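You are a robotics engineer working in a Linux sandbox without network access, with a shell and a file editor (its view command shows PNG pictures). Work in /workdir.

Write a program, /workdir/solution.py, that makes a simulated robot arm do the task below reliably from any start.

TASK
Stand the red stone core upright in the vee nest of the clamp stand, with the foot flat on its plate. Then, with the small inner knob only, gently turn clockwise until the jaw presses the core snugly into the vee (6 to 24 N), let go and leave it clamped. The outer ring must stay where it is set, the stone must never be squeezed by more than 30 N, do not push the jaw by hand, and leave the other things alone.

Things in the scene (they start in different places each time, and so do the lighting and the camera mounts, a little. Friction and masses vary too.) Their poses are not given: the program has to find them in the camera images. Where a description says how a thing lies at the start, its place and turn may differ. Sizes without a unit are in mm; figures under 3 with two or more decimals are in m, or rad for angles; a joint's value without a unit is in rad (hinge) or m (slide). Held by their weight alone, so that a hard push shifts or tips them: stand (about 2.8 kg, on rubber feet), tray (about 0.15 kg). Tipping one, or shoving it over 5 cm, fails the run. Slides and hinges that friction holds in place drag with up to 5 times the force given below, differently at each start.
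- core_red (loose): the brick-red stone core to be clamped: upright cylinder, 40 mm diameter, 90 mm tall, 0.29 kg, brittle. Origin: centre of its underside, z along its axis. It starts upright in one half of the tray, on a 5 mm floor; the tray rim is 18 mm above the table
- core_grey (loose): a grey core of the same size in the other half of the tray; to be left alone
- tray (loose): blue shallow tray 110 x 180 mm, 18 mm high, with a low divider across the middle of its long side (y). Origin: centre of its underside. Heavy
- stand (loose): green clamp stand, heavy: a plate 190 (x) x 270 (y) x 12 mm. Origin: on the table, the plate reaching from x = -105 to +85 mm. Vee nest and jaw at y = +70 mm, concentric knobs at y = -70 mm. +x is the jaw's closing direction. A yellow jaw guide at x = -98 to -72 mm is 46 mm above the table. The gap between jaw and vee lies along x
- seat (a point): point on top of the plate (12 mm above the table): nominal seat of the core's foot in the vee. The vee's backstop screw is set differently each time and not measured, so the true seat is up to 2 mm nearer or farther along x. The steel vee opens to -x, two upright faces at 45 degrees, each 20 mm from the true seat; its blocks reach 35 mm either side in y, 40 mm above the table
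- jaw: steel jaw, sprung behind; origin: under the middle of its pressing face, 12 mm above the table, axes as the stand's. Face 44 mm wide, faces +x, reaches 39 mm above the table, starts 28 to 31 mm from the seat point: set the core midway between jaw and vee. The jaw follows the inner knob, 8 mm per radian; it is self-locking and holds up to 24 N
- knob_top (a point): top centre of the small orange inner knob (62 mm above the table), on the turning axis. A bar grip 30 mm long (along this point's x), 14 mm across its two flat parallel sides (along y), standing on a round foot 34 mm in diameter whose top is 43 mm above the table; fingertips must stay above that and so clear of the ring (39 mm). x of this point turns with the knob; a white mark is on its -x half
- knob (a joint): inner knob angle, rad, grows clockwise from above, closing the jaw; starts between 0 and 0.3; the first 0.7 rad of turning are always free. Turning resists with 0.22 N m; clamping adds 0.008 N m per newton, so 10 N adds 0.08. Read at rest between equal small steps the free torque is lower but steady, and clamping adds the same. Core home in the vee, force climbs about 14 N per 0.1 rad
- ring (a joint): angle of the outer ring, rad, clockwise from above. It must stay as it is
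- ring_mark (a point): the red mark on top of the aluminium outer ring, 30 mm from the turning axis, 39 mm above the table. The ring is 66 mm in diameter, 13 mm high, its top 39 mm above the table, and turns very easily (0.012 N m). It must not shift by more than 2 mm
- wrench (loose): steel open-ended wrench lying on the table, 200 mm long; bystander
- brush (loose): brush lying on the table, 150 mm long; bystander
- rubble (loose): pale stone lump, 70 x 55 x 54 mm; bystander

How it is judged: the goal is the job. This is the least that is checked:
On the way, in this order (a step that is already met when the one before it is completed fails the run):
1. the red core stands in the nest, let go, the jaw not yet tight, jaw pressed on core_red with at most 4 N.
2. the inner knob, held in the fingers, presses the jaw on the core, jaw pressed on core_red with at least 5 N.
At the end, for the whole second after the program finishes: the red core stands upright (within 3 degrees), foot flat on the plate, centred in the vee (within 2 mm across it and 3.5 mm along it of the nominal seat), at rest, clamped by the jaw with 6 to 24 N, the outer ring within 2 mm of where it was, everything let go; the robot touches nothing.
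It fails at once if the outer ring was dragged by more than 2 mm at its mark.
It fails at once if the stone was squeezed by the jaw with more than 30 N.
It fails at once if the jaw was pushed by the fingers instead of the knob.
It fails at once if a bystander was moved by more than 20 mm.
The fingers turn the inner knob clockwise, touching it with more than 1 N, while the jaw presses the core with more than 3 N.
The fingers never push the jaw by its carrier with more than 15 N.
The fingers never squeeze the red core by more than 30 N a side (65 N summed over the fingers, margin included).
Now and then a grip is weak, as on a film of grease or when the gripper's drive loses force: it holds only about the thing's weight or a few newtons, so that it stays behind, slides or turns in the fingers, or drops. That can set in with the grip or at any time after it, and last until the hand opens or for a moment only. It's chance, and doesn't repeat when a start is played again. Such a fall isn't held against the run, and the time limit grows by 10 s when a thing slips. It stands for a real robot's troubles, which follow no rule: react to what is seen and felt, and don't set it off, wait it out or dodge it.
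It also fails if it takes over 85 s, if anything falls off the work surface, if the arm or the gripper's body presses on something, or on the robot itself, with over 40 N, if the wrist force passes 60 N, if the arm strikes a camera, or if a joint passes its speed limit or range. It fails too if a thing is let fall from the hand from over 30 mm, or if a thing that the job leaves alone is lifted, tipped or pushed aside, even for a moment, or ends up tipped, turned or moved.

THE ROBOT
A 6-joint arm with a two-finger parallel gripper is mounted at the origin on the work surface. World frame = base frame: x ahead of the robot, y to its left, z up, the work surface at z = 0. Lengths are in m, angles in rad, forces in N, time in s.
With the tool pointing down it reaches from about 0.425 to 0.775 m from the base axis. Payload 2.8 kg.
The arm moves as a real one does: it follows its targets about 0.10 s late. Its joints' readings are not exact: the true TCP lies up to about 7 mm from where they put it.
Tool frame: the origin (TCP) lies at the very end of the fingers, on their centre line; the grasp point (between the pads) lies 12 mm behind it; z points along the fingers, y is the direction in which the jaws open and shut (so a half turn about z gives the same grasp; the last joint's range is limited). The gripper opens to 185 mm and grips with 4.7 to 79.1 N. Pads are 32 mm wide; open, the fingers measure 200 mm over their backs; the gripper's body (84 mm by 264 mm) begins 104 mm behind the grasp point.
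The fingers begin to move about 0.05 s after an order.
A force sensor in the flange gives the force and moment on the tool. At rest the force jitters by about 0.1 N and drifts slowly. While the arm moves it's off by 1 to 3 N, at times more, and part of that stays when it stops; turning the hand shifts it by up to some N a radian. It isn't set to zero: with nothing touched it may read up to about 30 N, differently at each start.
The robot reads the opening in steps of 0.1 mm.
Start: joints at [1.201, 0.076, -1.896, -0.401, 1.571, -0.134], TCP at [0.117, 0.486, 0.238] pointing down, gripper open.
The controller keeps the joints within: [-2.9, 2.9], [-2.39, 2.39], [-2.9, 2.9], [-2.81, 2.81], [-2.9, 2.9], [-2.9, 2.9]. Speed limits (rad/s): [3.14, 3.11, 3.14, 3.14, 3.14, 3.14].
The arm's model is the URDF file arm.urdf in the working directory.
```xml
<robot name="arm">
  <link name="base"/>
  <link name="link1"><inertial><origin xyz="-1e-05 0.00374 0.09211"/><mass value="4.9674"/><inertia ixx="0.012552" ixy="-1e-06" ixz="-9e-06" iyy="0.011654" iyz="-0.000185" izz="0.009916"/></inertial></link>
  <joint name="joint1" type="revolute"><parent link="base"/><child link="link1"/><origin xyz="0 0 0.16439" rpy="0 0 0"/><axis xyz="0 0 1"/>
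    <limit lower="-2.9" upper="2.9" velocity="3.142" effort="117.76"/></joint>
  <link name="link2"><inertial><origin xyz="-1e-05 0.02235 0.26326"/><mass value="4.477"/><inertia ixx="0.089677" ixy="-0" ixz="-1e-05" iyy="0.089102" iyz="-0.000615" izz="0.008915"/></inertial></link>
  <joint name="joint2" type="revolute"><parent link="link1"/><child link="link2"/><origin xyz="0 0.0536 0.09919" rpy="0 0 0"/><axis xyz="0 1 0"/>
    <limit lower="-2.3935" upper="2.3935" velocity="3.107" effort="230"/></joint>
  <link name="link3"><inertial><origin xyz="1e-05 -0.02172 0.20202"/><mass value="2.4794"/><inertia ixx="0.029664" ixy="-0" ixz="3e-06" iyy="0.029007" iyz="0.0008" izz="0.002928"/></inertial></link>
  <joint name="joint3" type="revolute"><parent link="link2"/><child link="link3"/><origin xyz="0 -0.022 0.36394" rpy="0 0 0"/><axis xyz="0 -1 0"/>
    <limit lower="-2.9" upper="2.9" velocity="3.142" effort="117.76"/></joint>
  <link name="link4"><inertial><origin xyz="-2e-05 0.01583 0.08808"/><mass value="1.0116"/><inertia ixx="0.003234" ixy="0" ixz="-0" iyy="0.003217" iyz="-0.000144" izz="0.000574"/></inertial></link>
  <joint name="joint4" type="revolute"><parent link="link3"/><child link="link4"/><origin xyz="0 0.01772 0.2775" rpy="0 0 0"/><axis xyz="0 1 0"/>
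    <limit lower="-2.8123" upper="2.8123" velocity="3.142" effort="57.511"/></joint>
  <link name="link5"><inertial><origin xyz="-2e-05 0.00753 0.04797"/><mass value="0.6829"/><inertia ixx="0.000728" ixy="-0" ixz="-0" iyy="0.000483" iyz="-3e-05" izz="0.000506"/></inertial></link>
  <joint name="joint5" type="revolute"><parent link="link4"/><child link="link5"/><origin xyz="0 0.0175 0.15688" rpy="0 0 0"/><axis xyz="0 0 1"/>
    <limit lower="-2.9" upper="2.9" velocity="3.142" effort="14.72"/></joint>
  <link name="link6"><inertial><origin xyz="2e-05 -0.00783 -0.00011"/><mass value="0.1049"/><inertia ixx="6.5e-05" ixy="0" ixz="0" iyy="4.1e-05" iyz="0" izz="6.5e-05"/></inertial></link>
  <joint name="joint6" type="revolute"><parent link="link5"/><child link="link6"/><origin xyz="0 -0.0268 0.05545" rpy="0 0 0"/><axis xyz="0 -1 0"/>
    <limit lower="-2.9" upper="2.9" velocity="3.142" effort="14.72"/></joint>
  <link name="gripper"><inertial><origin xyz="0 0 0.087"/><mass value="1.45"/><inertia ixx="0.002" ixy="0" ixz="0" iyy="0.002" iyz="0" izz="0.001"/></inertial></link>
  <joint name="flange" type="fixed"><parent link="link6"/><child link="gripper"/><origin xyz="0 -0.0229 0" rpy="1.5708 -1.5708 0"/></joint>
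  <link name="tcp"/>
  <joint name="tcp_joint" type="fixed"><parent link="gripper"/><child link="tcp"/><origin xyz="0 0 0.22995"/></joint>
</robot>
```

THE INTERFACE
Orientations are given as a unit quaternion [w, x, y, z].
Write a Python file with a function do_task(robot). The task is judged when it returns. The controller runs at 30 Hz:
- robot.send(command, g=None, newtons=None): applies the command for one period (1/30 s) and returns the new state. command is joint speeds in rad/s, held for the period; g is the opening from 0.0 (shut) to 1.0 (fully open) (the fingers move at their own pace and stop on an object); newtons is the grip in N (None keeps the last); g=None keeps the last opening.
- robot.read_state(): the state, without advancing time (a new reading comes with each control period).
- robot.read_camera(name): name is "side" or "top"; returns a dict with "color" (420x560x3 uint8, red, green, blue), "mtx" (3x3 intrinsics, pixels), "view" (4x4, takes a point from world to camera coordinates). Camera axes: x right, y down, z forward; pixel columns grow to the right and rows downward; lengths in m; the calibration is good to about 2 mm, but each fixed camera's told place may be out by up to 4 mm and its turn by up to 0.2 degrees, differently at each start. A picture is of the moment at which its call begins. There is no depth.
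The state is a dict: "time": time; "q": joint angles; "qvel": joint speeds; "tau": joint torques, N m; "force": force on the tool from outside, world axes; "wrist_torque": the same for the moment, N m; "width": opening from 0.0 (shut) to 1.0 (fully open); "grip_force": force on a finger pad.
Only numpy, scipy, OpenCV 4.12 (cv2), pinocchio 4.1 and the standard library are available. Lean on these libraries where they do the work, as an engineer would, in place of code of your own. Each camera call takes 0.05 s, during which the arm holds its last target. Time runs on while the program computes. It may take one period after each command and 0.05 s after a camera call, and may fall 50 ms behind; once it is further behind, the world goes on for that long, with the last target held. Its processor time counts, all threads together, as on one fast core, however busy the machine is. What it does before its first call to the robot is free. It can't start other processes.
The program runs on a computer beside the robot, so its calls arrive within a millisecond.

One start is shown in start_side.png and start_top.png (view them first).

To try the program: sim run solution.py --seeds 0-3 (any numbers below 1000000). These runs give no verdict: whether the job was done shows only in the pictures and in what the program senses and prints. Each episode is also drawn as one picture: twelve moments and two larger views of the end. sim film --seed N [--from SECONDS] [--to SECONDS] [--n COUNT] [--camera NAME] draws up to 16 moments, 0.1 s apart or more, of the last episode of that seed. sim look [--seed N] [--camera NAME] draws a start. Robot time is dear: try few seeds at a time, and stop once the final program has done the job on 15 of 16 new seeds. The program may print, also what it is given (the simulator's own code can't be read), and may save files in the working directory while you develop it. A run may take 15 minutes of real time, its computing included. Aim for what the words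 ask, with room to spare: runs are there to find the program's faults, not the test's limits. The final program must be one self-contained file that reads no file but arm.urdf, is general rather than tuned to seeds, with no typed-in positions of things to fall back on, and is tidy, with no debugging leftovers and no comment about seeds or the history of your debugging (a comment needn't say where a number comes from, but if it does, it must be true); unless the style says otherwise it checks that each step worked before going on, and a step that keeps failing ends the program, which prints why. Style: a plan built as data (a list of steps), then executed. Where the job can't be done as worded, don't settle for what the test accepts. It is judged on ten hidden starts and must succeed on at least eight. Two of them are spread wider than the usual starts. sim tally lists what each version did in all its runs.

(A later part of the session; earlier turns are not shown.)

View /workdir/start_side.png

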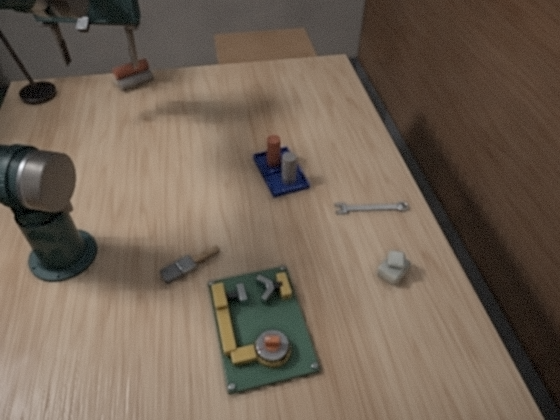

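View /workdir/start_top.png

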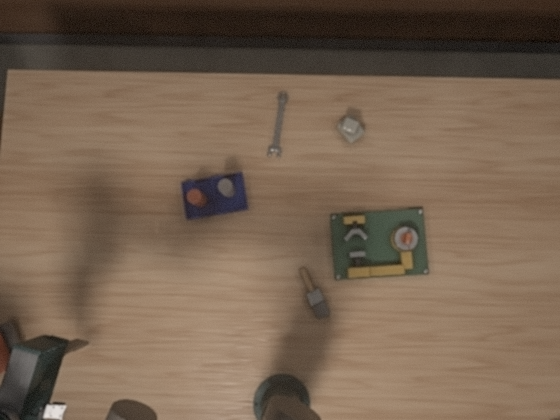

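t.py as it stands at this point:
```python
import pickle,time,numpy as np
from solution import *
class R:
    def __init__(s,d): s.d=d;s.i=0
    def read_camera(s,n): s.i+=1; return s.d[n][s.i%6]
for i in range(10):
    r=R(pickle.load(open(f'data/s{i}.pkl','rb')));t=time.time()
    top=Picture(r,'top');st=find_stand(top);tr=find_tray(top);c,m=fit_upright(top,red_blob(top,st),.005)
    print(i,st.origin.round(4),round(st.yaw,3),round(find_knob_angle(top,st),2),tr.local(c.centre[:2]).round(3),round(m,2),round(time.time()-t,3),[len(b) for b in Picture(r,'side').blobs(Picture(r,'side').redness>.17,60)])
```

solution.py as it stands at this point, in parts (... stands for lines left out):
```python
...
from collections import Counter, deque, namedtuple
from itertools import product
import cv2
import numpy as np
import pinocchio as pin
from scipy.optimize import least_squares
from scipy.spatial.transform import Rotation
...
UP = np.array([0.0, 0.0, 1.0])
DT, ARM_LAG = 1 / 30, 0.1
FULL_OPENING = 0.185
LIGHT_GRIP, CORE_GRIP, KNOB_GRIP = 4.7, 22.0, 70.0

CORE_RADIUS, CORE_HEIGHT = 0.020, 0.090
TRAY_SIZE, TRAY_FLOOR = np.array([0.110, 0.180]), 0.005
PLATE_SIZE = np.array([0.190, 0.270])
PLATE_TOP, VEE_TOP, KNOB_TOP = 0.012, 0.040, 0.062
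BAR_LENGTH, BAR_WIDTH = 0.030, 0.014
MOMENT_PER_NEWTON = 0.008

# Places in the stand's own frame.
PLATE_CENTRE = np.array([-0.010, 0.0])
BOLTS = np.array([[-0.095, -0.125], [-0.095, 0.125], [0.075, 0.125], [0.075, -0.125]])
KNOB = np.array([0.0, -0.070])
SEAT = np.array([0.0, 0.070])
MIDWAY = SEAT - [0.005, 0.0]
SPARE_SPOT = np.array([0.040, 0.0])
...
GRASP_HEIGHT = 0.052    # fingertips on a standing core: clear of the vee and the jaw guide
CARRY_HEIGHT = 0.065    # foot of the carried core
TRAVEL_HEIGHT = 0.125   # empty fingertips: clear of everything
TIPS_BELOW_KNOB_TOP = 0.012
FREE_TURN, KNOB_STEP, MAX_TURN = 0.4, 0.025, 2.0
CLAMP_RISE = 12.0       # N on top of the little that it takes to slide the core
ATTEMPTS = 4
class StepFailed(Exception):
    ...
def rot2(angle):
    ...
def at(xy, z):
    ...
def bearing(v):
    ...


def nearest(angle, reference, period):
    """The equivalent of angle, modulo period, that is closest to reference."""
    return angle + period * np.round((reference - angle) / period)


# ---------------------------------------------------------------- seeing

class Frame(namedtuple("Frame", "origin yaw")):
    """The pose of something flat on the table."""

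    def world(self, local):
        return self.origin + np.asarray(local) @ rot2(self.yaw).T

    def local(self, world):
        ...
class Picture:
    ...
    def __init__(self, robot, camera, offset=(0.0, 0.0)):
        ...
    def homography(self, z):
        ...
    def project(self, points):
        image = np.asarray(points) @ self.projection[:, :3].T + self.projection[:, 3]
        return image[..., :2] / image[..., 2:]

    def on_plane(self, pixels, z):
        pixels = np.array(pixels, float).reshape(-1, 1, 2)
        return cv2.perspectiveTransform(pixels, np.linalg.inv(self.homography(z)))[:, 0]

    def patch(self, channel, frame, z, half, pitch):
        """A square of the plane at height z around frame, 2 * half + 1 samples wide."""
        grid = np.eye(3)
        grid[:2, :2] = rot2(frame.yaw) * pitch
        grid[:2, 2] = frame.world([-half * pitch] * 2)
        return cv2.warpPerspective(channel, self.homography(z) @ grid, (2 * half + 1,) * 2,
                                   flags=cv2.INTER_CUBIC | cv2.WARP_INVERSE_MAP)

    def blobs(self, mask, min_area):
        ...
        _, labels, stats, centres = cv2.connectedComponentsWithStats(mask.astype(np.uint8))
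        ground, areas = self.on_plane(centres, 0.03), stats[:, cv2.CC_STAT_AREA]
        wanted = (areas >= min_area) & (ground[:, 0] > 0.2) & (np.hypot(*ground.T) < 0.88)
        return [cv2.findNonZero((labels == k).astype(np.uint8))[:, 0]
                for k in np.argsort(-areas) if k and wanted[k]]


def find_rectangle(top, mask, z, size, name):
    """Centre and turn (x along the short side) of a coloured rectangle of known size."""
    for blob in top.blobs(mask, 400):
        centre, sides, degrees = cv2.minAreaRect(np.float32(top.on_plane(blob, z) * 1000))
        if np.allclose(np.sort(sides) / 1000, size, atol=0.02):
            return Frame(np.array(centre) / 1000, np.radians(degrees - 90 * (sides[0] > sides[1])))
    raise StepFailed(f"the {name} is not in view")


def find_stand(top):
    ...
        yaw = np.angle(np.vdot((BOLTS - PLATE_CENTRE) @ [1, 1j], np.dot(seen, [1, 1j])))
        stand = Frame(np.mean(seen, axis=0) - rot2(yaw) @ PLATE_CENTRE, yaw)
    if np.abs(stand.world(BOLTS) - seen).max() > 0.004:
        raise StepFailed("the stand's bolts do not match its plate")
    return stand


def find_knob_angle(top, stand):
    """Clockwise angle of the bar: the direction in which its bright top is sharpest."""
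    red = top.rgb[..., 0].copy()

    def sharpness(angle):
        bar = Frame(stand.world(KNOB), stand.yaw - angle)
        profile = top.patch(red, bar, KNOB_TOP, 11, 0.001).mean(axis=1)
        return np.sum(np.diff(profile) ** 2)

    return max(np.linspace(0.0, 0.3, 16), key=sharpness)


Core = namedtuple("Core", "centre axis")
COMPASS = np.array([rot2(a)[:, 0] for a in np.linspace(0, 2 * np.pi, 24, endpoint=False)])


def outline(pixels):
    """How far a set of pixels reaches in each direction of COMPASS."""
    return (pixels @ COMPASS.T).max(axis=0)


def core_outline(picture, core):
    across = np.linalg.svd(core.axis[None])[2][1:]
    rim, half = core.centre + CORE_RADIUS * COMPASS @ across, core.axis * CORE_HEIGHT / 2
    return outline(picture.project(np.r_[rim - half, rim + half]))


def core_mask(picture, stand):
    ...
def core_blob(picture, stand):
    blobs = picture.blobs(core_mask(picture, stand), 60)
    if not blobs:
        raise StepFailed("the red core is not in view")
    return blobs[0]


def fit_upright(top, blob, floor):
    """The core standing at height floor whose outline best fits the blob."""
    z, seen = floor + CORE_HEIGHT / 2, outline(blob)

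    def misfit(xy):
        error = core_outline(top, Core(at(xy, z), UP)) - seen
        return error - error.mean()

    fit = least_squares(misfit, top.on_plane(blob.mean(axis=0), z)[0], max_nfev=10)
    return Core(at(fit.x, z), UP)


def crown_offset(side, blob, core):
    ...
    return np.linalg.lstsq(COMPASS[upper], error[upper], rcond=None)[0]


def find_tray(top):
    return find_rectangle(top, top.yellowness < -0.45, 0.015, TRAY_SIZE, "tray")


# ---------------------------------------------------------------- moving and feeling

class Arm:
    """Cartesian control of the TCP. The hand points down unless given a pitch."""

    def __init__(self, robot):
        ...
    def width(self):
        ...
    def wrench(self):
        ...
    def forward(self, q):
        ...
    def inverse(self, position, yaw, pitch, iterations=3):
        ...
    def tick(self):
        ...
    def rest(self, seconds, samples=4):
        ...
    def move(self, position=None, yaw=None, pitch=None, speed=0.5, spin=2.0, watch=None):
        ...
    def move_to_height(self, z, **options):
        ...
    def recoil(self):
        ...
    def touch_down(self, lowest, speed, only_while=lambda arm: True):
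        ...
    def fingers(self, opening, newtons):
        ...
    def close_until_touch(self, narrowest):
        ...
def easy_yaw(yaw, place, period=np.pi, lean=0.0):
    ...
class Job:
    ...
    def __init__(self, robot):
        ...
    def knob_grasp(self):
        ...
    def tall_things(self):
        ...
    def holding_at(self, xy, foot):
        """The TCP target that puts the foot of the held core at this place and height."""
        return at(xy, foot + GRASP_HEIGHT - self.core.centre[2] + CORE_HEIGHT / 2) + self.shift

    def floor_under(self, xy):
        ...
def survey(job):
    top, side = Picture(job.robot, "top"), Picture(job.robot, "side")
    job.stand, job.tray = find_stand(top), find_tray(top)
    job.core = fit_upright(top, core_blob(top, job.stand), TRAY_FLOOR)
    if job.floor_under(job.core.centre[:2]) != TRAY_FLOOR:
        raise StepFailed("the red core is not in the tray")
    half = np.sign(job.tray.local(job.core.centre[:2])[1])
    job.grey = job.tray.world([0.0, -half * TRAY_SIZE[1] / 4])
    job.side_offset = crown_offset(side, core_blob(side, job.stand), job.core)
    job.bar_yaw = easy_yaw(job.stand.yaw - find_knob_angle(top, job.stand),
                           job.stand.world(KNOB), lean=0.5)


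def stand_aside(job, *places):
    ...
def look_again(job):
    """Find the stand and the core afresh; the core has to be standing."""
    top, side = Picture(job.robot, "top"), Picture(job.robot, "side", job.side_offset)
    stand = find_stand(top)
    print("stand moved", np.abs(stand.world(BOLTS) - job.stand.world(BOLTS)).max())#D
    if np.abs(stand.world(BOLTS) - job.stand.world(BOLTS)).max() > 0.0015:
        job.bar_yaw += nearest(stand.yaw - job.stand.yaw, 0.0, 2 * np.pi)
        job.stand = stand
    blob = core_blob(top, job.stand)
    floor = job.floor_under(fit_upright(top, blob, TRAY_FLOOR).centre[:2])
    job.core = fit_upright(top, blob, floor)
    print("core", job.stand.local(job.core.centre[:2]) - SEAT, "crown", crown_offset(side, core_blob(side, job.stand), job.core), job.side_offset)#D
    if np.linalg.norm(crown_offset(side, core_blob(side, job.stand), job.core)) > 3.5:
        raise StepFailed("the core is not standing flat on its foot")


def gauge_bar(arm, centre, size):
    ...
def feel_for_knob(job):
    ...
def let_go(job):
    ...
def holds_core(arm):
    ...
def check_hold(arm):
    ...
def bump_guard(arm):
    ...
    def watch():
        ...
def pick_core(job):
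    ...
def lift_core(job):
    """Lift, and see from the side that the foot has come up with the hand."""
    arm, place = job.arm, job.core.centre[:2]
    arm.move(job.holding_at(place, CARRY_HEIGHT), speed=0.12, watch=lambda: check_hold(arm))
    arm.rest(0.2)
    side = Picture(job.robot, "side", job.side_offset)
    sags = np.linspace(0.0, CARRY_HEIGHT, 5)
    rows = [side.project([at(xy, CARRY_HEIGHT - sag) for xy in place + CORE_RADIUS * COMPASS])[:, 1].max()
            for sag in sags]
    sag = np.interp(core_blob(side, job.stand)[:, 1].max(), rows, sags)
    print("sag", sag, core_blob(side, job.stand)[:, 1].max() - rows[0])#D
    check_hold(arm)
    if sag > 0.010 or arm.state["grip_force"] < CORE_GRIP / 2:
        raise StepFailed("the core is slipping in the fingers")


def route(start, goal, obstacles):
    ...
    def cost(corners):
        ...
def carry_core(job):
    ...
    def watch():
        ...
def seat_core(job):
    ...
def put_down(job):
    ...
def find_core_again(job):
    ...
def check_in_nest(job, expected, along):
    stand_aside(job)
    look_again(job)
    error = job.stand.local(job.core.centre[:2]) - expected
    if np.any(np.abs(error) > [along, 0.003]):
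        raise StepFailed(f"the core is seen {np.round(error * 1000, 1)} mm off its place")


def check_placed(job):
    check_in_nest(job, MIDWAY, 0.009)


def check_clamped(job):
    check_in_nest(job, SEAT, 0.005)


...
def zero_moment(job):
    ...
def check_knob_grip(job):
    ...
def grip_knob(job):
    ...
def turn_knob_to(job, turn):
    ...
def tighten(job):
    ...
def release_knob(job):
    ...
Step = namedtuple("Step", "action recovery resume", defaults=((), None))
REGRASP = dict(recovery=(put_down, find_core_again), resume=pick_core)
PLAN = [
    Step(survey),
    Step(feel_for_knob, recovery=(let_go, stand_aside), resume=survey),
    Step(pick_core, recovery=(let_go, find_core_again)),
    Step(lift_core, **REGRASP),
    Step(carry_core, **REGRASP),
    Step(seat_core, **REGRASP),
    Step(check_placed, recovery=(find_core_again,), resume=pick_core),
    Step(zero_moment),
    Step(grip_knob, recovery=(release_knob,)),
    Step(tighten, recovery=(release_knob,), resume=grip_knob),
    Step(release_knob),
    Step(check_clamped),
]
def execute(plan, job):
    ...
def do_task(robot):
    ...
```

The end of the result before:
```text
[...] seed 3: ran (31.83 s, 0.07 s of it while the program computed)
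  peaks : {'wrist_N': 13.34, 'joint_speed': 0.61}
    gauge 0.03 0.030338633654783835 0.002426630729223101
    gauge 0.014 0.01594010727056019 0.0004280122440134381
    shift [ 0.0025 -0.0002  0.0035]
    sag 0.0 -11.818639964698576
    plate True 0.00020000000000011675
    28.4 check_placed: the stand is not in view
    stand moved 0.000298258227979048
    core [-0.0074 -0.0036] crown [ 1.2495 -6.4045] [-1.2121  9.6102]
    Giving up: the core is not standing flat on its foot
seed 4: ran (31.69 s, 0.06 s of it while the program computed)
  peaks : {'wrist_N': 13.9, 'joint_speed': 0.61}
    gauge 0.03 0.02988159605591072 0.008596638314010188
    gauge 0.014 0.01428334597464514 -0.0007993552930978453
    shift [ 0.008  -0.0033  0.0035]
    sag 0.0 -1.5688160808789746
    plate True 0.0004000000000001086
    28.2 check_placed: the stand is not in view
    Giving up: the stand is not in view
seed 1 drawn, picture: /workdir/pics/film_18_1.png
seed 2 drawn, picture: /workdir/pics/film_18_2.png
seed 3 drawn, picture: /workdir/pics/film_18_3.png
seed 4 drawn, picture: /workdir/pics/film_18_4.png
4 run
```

```bash
cd /workdir; cat > pv.py <<'E'
import pickle,sys,numpy as np,cv2
from solution import *
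class R:
    def __init__(s,l): s.l=list(l)
    def read_camera(s,n): return s.l.pop(0)[2]
def pics(i):
    p=pickle.load(open(f'data/run{i}.pkl','rb'))[1]
    return [(p[k][0],p[k][1],Picture(R(p[k:k+4]),0)) for k in range(0,len(p),4)]
if __name__=='__main__':
  rows=[];full=[]
  for i in sys.argv[1:]:
    P=pics(i);st=find_stand(P[0][2]);r=[]
    for t,n,p in P[:5]:
        b=core_blob(p,st);c=b.mean(0).astype(int);sl=np.s_[c[1]-28:c[1]+28,c[0]-16:c[0]+16]
        a=cv2.resize(p.rgb[sl][...,::-1].astype(np.uint8),None,fx=5,fy=5,interpolation=0)
        m=cv2.resize(core_mask(p,st)[sl],None,fx=5,fy=5,interpolation=0)
        cv2.drawContours(a,cv2.findContours(m,0,1)[0],-1,(0,255,0))
        r+=[a,cv2.resize(cv2.applyColorMap(np.clip(64+p.redness[sl]*320,0,255).astype(np.uint8),cv2.COLORMAP_TURBO),None,fx=5,fy=5,interpolation=0)]
    rows.append(np.hstack(r));full.append(cv2.resize(P[3][2].rgb[...,::-1].astype(np.uint8),(400,300)))
  cv2.imwrite('z.png',np.vstack(rows+[np.hstack(full)]))
E
python3 pv.py 1 2 3 4
```

View /workdir/z.png

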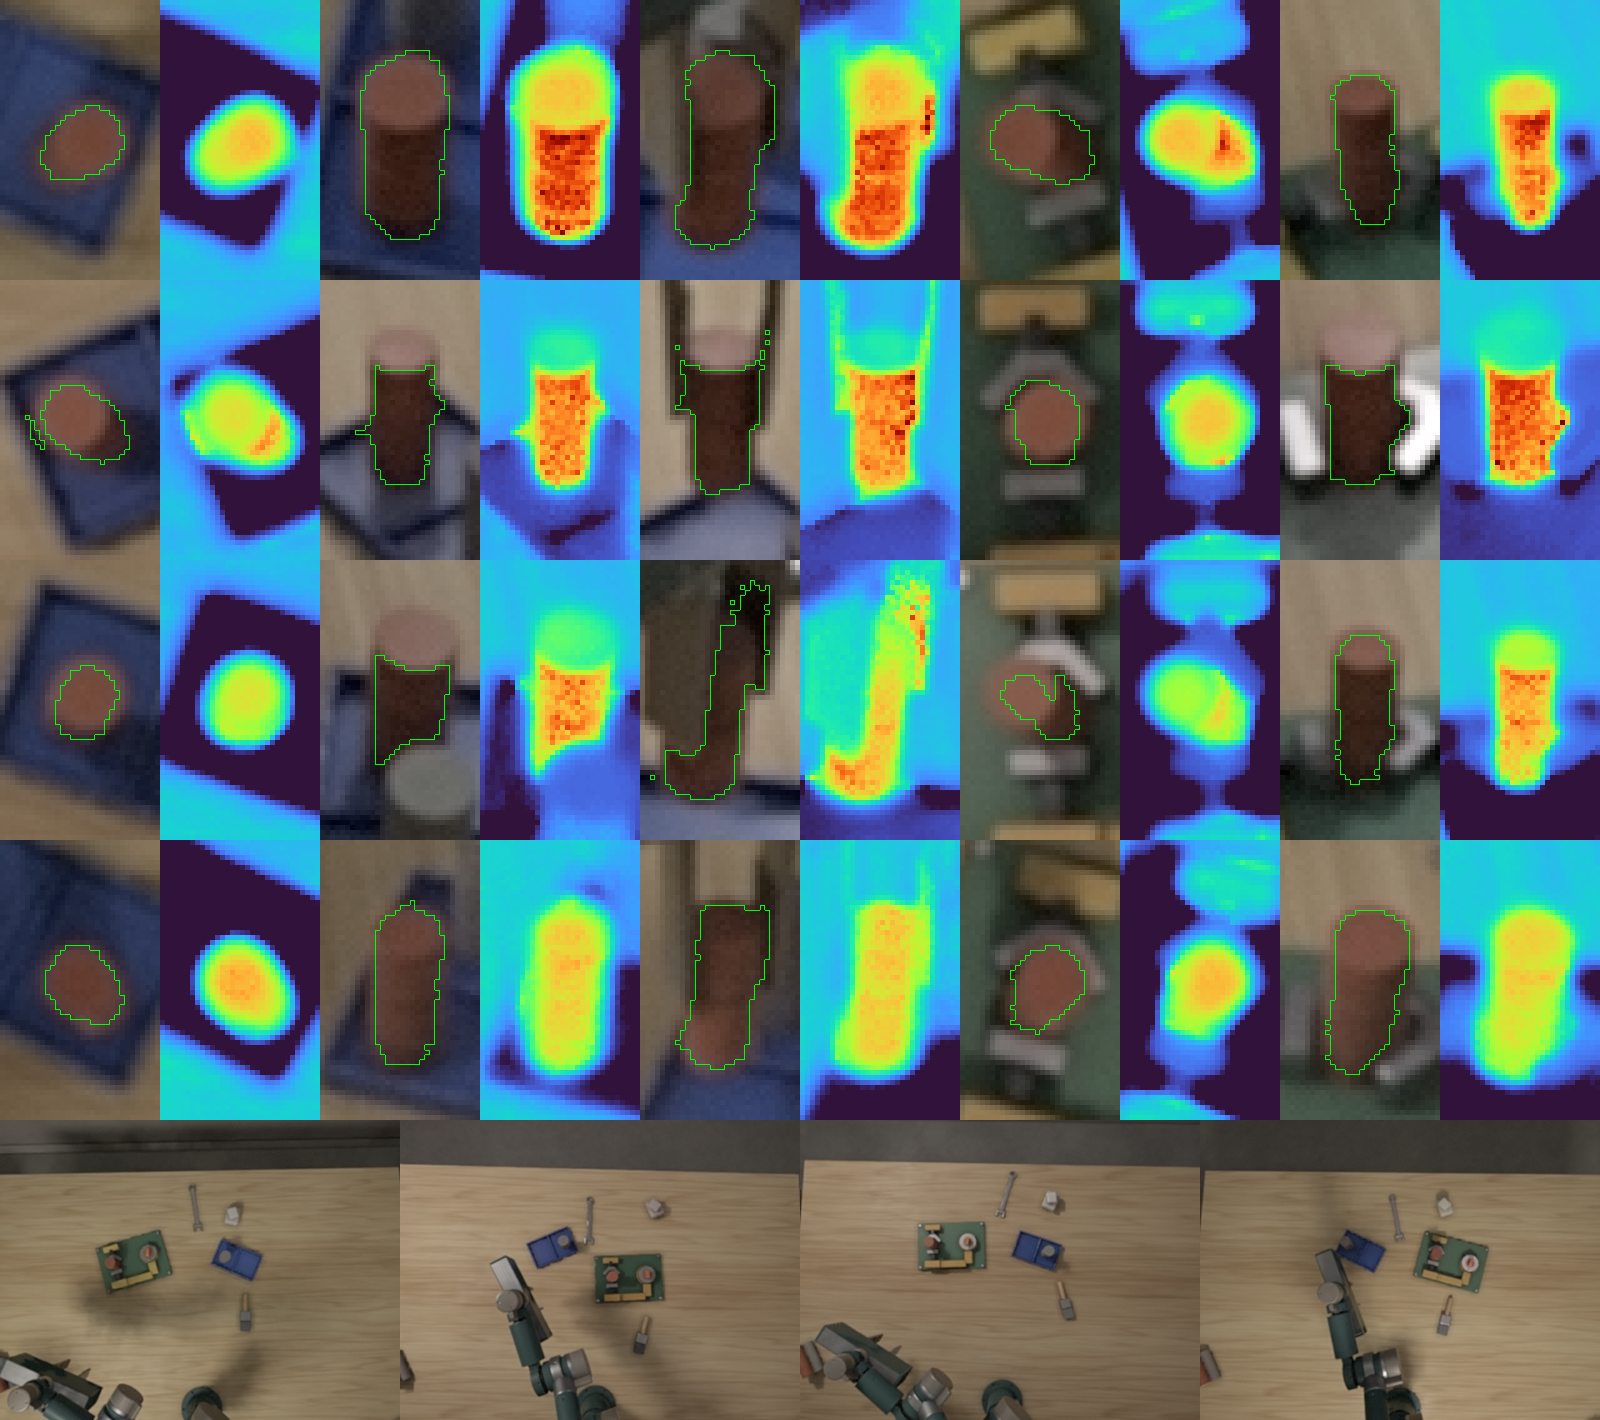

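```bash
cd /workdir; python3 - <<'E'
s=open('solution.py').read()
def between(a,b,new):
    global s
    i=s.index(a);j=s.index(b,i);s=s[:i]+new+s[j:]
def rep(a,b):
    global s
    assert a in s,a
    s=s.replace(a,b)
between('def find_rectangle','def find_knob_angle','''def find_rectangle(top, masks, z, size, name):
    """Centre and turn (x along the short side) of the region that best fits a known rectangle."""
    best, best_error = None, 0.02
    for mask in masks:
        mask = cv2.morphologyEx(mask.astype(np.uint8), cv2.MORPH_OPEN, np.ones((3, 3)))
        for blob in top.blobs(cv2.morphologyEx(mask, cv2.MORPH_CLOSE, np.ones((13, 13))), 400):
            hull = top.on_plane(cv2.convexHull(blob), z)
            centre, sides, degrees = cv2.minAreaRect(np.float32(hull * 1000))
            error = np.abs(np.sort(sides) / 1000 - size).max()
            if error < best_error:
                yaw = np.radians(degrees - 90 * (sides[0] > sides[1]))
                best, best_error = Frame(np.array(centre) / 1000, yaw), error
    if best is None:
        raise StepFailed(f"the {name} is not in view")
    return best


def find_tray(top):
    blue = (top.yellowness < level for level in (-0.6, -0.45, -0.3))
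    return find_rectangle(top, blue, 0.015, TRAY_SIZE, "tray")


def peak(score, reach):
    """Where a patch is highest within reach of its middle, relative to that middle."""
    middle, n = len(score) // 2, round(reach / PITCH)
    window = score[middle - n:middle + n + 1, middle - n:middle + n + 1]
    return (np.array(cv2.minMaxLoc(window)[3]) - n) * PITCH


def bolt_scores(picture, stand):
    """For each corner bolt, how much its surroundings look like a small bright spot."""
    blue = np.sqrt(picture.rgb[..., 2])
    patches = (picture.patch(blue, Frame(bolt, stand.yaw), BOLT_TOP, 0.03) for bolt in stand.world(BOLTS))
    return [cv2.GaussianBlur(p, (0, 0), 4) - cv2.GaussianBlur(p, (0, 0), 7) for p in patches]


def find_stand(top):
    """The green plate, pointed by its yellow housings and refined on its corner bolts."""
    not_blue = cv2.erode(top.yellowness, np.ones((5, 5))) > -0.25
    green = ((top.redness < level) & not_blue for level in (-0.22, -0.15, -0.10))
    plate = find_rectangle(top, green, PLATE_TOP, PLATE_SIZE, "stand")
    yellow = np.array_split(top.patch(top.yellowness, plate, VEE_TOP, PLATE_SIZE[0] / 2), 5, axis=1)
    if yellow[0].mean() < yellow[-1].mean():
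        plate = Frame(plate.origin, plate.yaw + np.pi)
    stand = Frame(plate.world(-PLATE_CENTRE), plate.yaw)
    stand = Frame(stand.world(peak(sum(bolt_scores(top, stand)), 0.010)), stand.yaw)
    seen = stand.world(BOLTS + [peak(score, 0.006) for score in bolt_scores(top, stand)])
    yaw = np.angle(np.vdot((BOLTS - PLATE_CENTRE) @ [1, 1j], seen @ [1, 1j]))
    stand = Frame(seen.mean(axis=0) - rot2(yaw) @ PLATE_CENTRE, yaw)
    if np.abs(stand.world(BOLTS) - seen).max() > 0.004:
        raise StepFailed("the stand's bolts do not match its plate")
    return stand


def find_side_offset(side, stand):
    """Pixels by which the side camera sees the bolts off where the top camera puts them."""
    seen = stand.world(peak(sum(np.cbrt(score) for score in bolt_scores(side, stand)), 0.020))
    return side.project(at(seen, BOLT_TOP)) - side.project(at(stand.origin, BOLT_TOP))


''')
between('    def patch(','    def blobs','''    def patch(self, channel, frame, z, reach):
        """A square of the plane at height z around frame, resampled every PITCH."""
        half, grid = round(reach / PITCH), np.eye(3)
        grid[:2, :2] = rot2(frame.yaw) * PITCH
        grid[:2, 2] = frame.world([-half * PITCH] * 2)
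        return cv2.warpPerspective(channel, self.homography(z) @ grid, (2 * half + 1,) * 2,
                                   flags=cv2.INTER_CUBIC | cv2.WARP_INVERSE_MAP)

''')
rep('KNOB_TOP, 11, 0.001)','KNOB_TOP, 0.011)')
rep('PLATE_TOP, VEE_TOP, KNOB_TOP = 0.012, 0.040, 0.062','PLATE_TOP, BOLT_TOP, VEE_TOP, KNOB_TOP = 0.012, 0.015, 0.040, 0.062')
rep('class Frame(','''PITCH = 0.0005
COMPASS = np.array([rot2(a)[:, 0] for a in np.linspace(0, 2 * np.pi, 24, endpoint=False)])


class Frame(''')
between('Core = namedtuple','def outline','')
between('def core_outline','# ------------------------------------------------------------','''def core_outline(picture, foot):
    """The outline of a core that stands with the centre of its underside at foot."""
    rim = foot + np.pad(CORE_RADIUS * COMPASS, ((0, 0), (0, 1)))
    return outline(picture.project(np.r_[rim, rim + UP * CORE_HEIGHT]))


def core_blob(picture, stand):
    """The largest red region apart from the orange knob."""
    knob = [at(xy, z) for xy in stand.world(KNOB + 0.026 * COMPASS) for z in (VEE_TOP, KNOB_TOP)]
    for level in (0.15, 0.09):
        mask = (picture.redness > level).astype(np.uint8)
        cv2.fillConvexPoly(mask, cv2.convexHull(np.int32(picture.project(knob).round())), 0)
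        blobs = picture.blobs(cv2.morphologyEx(mask, cv2.MORPH_OPEN, np.ones((5, 5))), 80)
        if blobs:
            return blobs[0]
    raise StepFailed("the red core is not in view")


def find_foot(top, blob, floor):
    """The foot of a core standing at height floor: roughly by colour, then by its top rim."""
    def misfit(xy):
        error = core_outline(top, at(xy, floor)) - outline(blob)
        return error - error.mean()

    guess = top.on_plane(blob.mean(axis=0), floor + CORE_HEIGHT / 2)[0]
    rough = least_squares(misfit, guess, max_nfev=10).x
    face = top.patch(top.rgb.mean(axis=2), Frame(rough, 0.0), floor + CORE_HEIGHT, 0.03)
    slope = np.dstack(np.gradient(cv2.GaussianBlur(face, (0, 0), 1.5))[::-1])
    score = sum(np.roll(np.sqrt(np.abs(slope @ way)), -np.int32(np.round(way * CORE_RADIUS / PITCH)), (1, 0))
                for way in COMPASS)
    return at(rough + peak(score, 0.007), floor)


def overhang(picture, blob, foot):
    """Pixels by which the blob sticks out of a core standing at foot."""
    return (outline(blob) - core_outline(picture, foot)).max()


''')
rep('job.core.centre[:2]','job.core[:2]');rep('job.core.centre','job.core')
rep(' - self.core.centre[2] + CORE_HEIGHT / 2',' - self.core[2]')
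rep('fit_upright(top, blob, TRAY_FLOOR).centre[:2]','find_foot(top, blob, TRAY_FLOOR)[:2]');rep('fit_upright','find_foot')
rep('job.side_offset = crown_offset(side, core_blob(side, job.stand), job.core)','job.side_offset = find_side_offset(side, job.stand)')
between('    print("core", job','        raise StepFailed("the core is not standing','''    print("core", job.stand.local(job.core[:2]) - SEAT, overhang(top, blob, job.core), overhang(side, core_blob(side, job.stand), job.core))#D
    if max(overhang(top, blob, job.core), overhang(side, core_blob(side, job.stand), job.core)) > 4:
''')
between('    rows = [side','    sag = np','''    downward = COMPASS[:, 1].argmax()
    rows = [core_outline(side, at(place, CARRY_HEIGHT - sag))[downward] for sag in sags]
''')
open('solution.py','w').write(s)
E
cat > t.py <<'E'
from pv import *
import time
np.set_printoptions(precision=1,suppress=True)
for i in sys.argv[1:]:
    P=pics(i);t=time.time();top=P[0][2];st=find_stand(top);tr=find_tray(top);b=core_blob(top,st);c=find_foot(top,b,.005);off=find_side_offset(P[1][2],st)
    print(i,'off',off,'knob',round(find_knob_angle(top,st),2),'t',round(time.time()-t,2))
    for _,n,p in P:
        if n=='side': p.projection[:2]+=np.outer(off,p.projection[2])
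    print('  start',np.array([overhang(top,b,c),overhang(P[1][2],core_blob(P[1][2],st),c)]),'sagpx',round(core_blob(P[2][2],st)[:,1].max()-core_outline(P[2][2],at(c,.065))[6],1))
    for k in range(3,len(P)-1):
      if P[k][1]=='top':
        top,side=P[k][2],P[k+1][2];s2=find_stand(top);b=core_blob(top,st);c=find_foot(top,b,.012)
        print('  ',round(P[k][0]),(st.local(c[:2])-SEAT)*1e3,np.array([overhang(top,b,c),overhang(side,core_blob(side,st),c)]),round(np.abs(s2.world(BOLTS)-st.world(BOLTS)).max()*1e3,1))
for i in range(10):
    d=pickle.load(open(f'data/s{i}.pkl','rb'));top,side=[Picture(R([(0,0,c) for c in d[n]]),0) for n in('top','side')]
    st=find_stand(top);tr=find_tray(top);b=core_blob(top,st);c=find_foot(top,b,.005);off=find_side_offset(side,st);side.projection[:2]+=np.outer(off,side.projection[2])
    print(i,st.origin*1e3,round(st.yaw,3),round(find_knob_angle(top,st),2),tr.local(c[:2])*1e3,off,np.array([overhang(top,b,c),overhang(side,core_blob(side,st),c)]))
E
python3 t.py 1 2 3 4
```

```text
1 off [0.1 1.3] knob 0.28 t 0.08
  start [-0.7  1.4] sagpx -1.9
   30 [-4.7 -1.5] [0. 1.] 0.3
   51 [ 0.6 -0.3] [-0.4  0.6] 0.3
   52 [ 2.1 -0.8] [-0.9  0.1] 0.3
2 off [-0.6 -0.4] knob 0.06 t 0.05
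  start [ 1.3 -1. ] sagpx -1.0
   28 [-7.2 -1. ] [1.4 0.3] 0.5
   59 [ 0.8 -1.2] [ 1.2 -1.3] 0.8
   59 [ 1.8 -1.8] [ 1.3 -1.4] 0.8
   60 [ 1.4 -1.4] [ 1.3 -1.4] 0.8
   60 [ 1.3 -2.8] [ 0.9 -1.7] 0.9
3 off [-0.1  0.7] knob 0.28 t 0.05
  start [-0.9 -2.3] sagpx -2.6
   28 [-4.2 -0.4] [-1.2 -1.2] 0.2
   30 [-5. -1.] [-1.5 -1.4] 0.2
4 off [0.4 0.8] knob 0.04 t 0.05
  start [0.3 1.1] sagpx -2.2
   28 [3.1 4.2] [1.5 1.7] 0.3
   30 [3.  3.8] [1.5 1.7] 0.3
0 [ 543.  -156.9] -0.29 0.2 [12.9 47.9] [-2.5  0.8] [-0.4 -0.7]
1 [580.9 272.3] 0.27 0.28 [ -6.8 -50.4] [0.1 1.3] [-0.7  1.4]
2 [ 514.8 -121.8] 0.054 0.06 [ 1.6 51.4] [-0.6 -0.4] [ 1.3 -1. ]
3 [617.2 218. ] 0.05 0.28 [-11.2  45. ] [-0.1  0.6] [-0.9 -2.3]
4 [ 581.7 -197.9] -0.257 0.04 [-16. -53.] [0.4 0.8] [0.3 1.3]
5 [580.  169.3] -0.129 0.04 [ 5.  50.1] [-0.2  0.1] [1.3 0.1]
6 [520.2 -83.1] -0.07 0.12 [ 10.  -49.3] [ 1.  -0.8] [-1.2  1. ]
7 [494.5 292.3] -0.162 0.18 [ 1.2 41.7] [3.8 1.2] [-1.2  3.6]
8 [552.9 -83.3] 0.169 0.14 [-0.7 40. ] [-0.5  1.7] [-0.6 -1.1]
9 [607.6 230.7] 0.163 0.0 [ -3.8 -39.6] [-3.9  0.2] [ 0.1 -1.2]
```

```bash
cd /workdir; cat > t2.py <<'E'
from pv import *
T=[]
def crop(p,c,st):
    u=p.project(c+UP*.045).astype(int);a=cv2.resize((p.rgb[u[1]-20:u[1]+20,u[0]-20:u[0]+20,::-1]*1.6).clip(0,255).astype(np.uint8),None,fx=8,fy=8,interpolation=cv2.INTER_CUBIC)
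    for xy in c[:2]+COMPASS*.02: cv2.circle(a,tuple(((p.project(at(xy,c[2]+.09))-u+20.5)*8).astype(int).tolist()),1,(0,255,0),-1)
    cv2.polylines(a,[np.int32((cv2.convexHull(core_blob(p,st))-u+20.5)*8)],True,(255,255,0));T.append(a)
for i in (1,2,3,4):
    P=pics(i);st=find_stand(P[0][2])
    for p in (P[3][2],P[-2][2]): crop(p,find_foot(p,core_blob(p,st),.012),st)
for i in range(10):
    d=pickle.load(open(f'data/s{i}.pkl','rb'));top,side=[Picture(R([(0,0,c) for c in d[n]]),0) for n in('top','side')]
    st=find_stand(top);c=find_foot(top,core_blob(top,st),.005);crop(top,c,st)
    if i in(7,9): side.projection[:2]+=np.outer(find_side_offset(side,st),side.projection[2]);crop(side,c,st)
cv2.imwrite('z.png',np.vstack([np.hstack(T[k:k+5]) for k in range(0,20,5)]))
E
python3 t2.py
```

View /workdir/z.png

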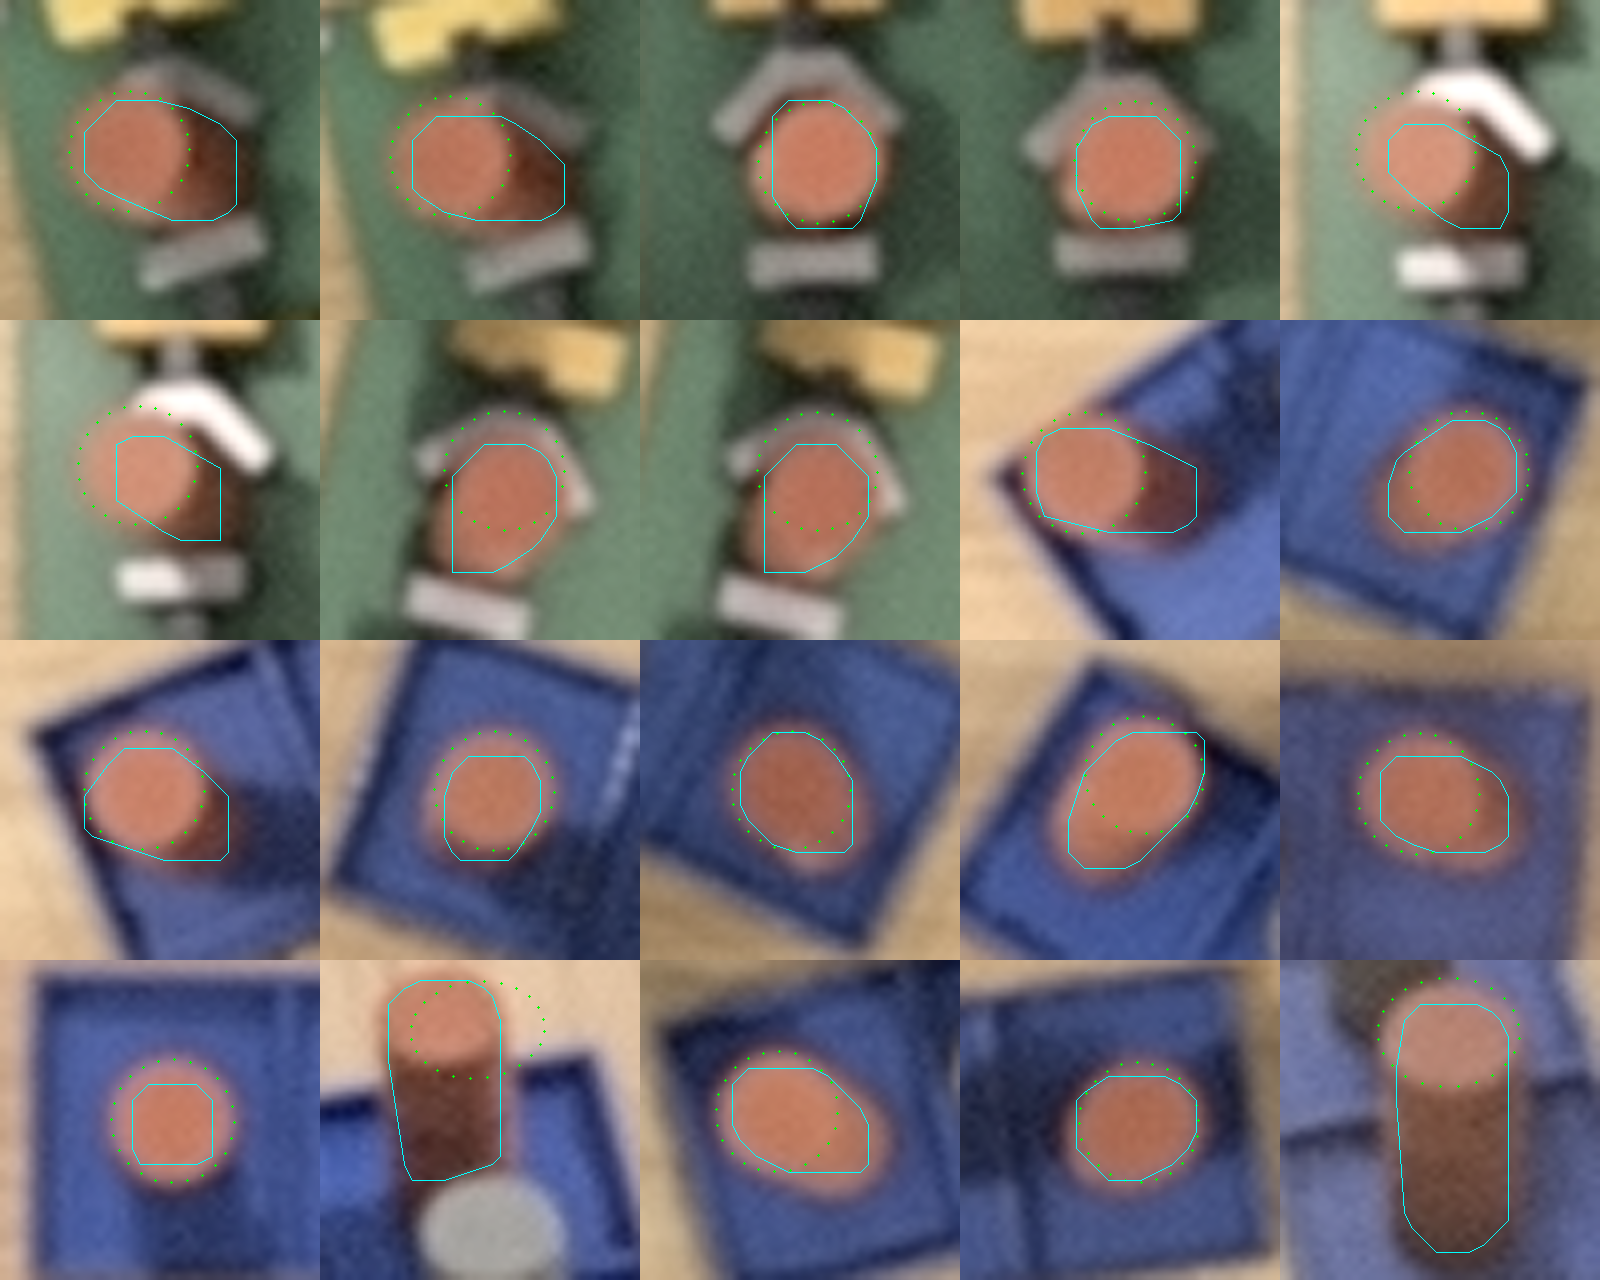

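```bash
cd /workdir; cat > ed.py <<'E'
s=open('solution.py').read()
def between(a,b,new):
    global s
    i=s.index(a);j=s.index(b,i);s=s[:i]+new+s[j:]
def rep(a,b):
    global s
    assert a in s,a
    s=s.replace(a,b)
def save(): open('solution.py','w').write(s)
E
python3 - <<'E'
from ed import *
rep('peak(score, 0.007)','peak(score, 0.002)')
rep('''    return [cv2.GaussianBlur(p, (0, 0), 4) - cv2.GaussianBlur(p, (0, 0), 7) for p in patches]''','''    spots = (cv2.morphologyEx(p, cv2.MORPH_TOPHAT, np.ones((29, 29))) for p in patches)
    return [cv2.GaussianBlur(spot, (0, 0), 4) for spot in spots]''')
rep('sum(np.cbrt(score) for score in bolt_scores(side, stand))','sum(bolt_scores(side, stand))')
rep('[along, 0.003]','[along, 0.006]');rep('MIDWAY, 0.009','MIDWAY, 0.011');rep('SEAT, 0.005','SEAT, 0.007')
save()
E
python3 t.py 1 2 3 4
```

```text
1 off [1.3 2.2] knob 0.28 t 0.06
  start [-0.7  0.8] sagpx -2.7
   30 [-5.  -2.1] [0. 0.] 0.4
   51 [ 0.4 -0.9] [-0.4 -0.3] 0.2
   52 [ 1.8 -1.4] [-0.9 -0.7] 0.3
2 off [-0.7 -0.7] knob 0.06 t 0.05
  start [ 1.3 -1.1] sagpx -0.7
   28 [-7.4 -1.6] [1.3 0.4] 0.4
   59 [ 0.6 -1.4] [ 1.2 -1.1] 0.6
   59 [ 1.7 -2. ] [ 1.3 -1.2] 0.7
   60 [ 1.2 -1.5] [ 1.3 -1.3] 0.8
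   60 [ 1.1 -2.9] [ 0.9 -1.5] 0.7
3 off [-0.1  0.3] knob 0.26 t 0.05
  start [-0.9 -2.3] sagpx -2.1
   28 [-5.7 -2. ] [-1.6 -1.5] 0.1
   30 [-5.5 -1.6] [-1.5 -1.4] 0.0
4 off [0.4 0. ] knob 0.06 t 0.05
  start [-0.4  0.4] sagpx -1.2
   28 [-4.9  0.2] [ 0.2 -0.9] 0.1
   30 [-5.1  0.3] [ 0.1 -0.8] 0.2
0 [ 543.4 -156.9] -0.29 0.2 [13.9 48.4] [-2.5  0.8] [-0.5 -0.8]
1 [581. 273.] 0.271 0.28 [ -6.8 -50.4] [1.3 2.2] [-0.7  1.1]
2 [ 515.1 -121.7] 0.055 0.06 [ 1.6 51.4] [-0.7 -0.7] [ 1.3 -1.1]
3 [617.6 218.7] 0.05 0.26 [-11.2  45. ] [-0.1  0.3] [-0.9 -2.3]
4 [ 581.5 -198.1] -0.256 0.06 [-13.7 -50.8] [0.4 0. ] [-0.4  0.4]
5 [580.  169.4] -0.129 0.04 [ 5.3 49.7] [-0.4 -0.2] [1.1 0.1]
6 [520.1 -83.1] -0.071 0.12 [ 10.  -49.3] [ 0.9 -1.3] [-1.2  0.8]
7 [494.7 292.8] -0.163 0.18 [ 1.2 41.7] [-0.3 -0.7] [-1.2 -0.9]
8 [552.9 -83.6] 0.17 0.14 [-0.7 40. ] [-0.4  1.5] [-0.6 -1.3]
9 [608.  231.1] 0.165 0.02 [ -3.8 -39.6] [-3.7 -0.1] [ 0.1 -1.4]
```

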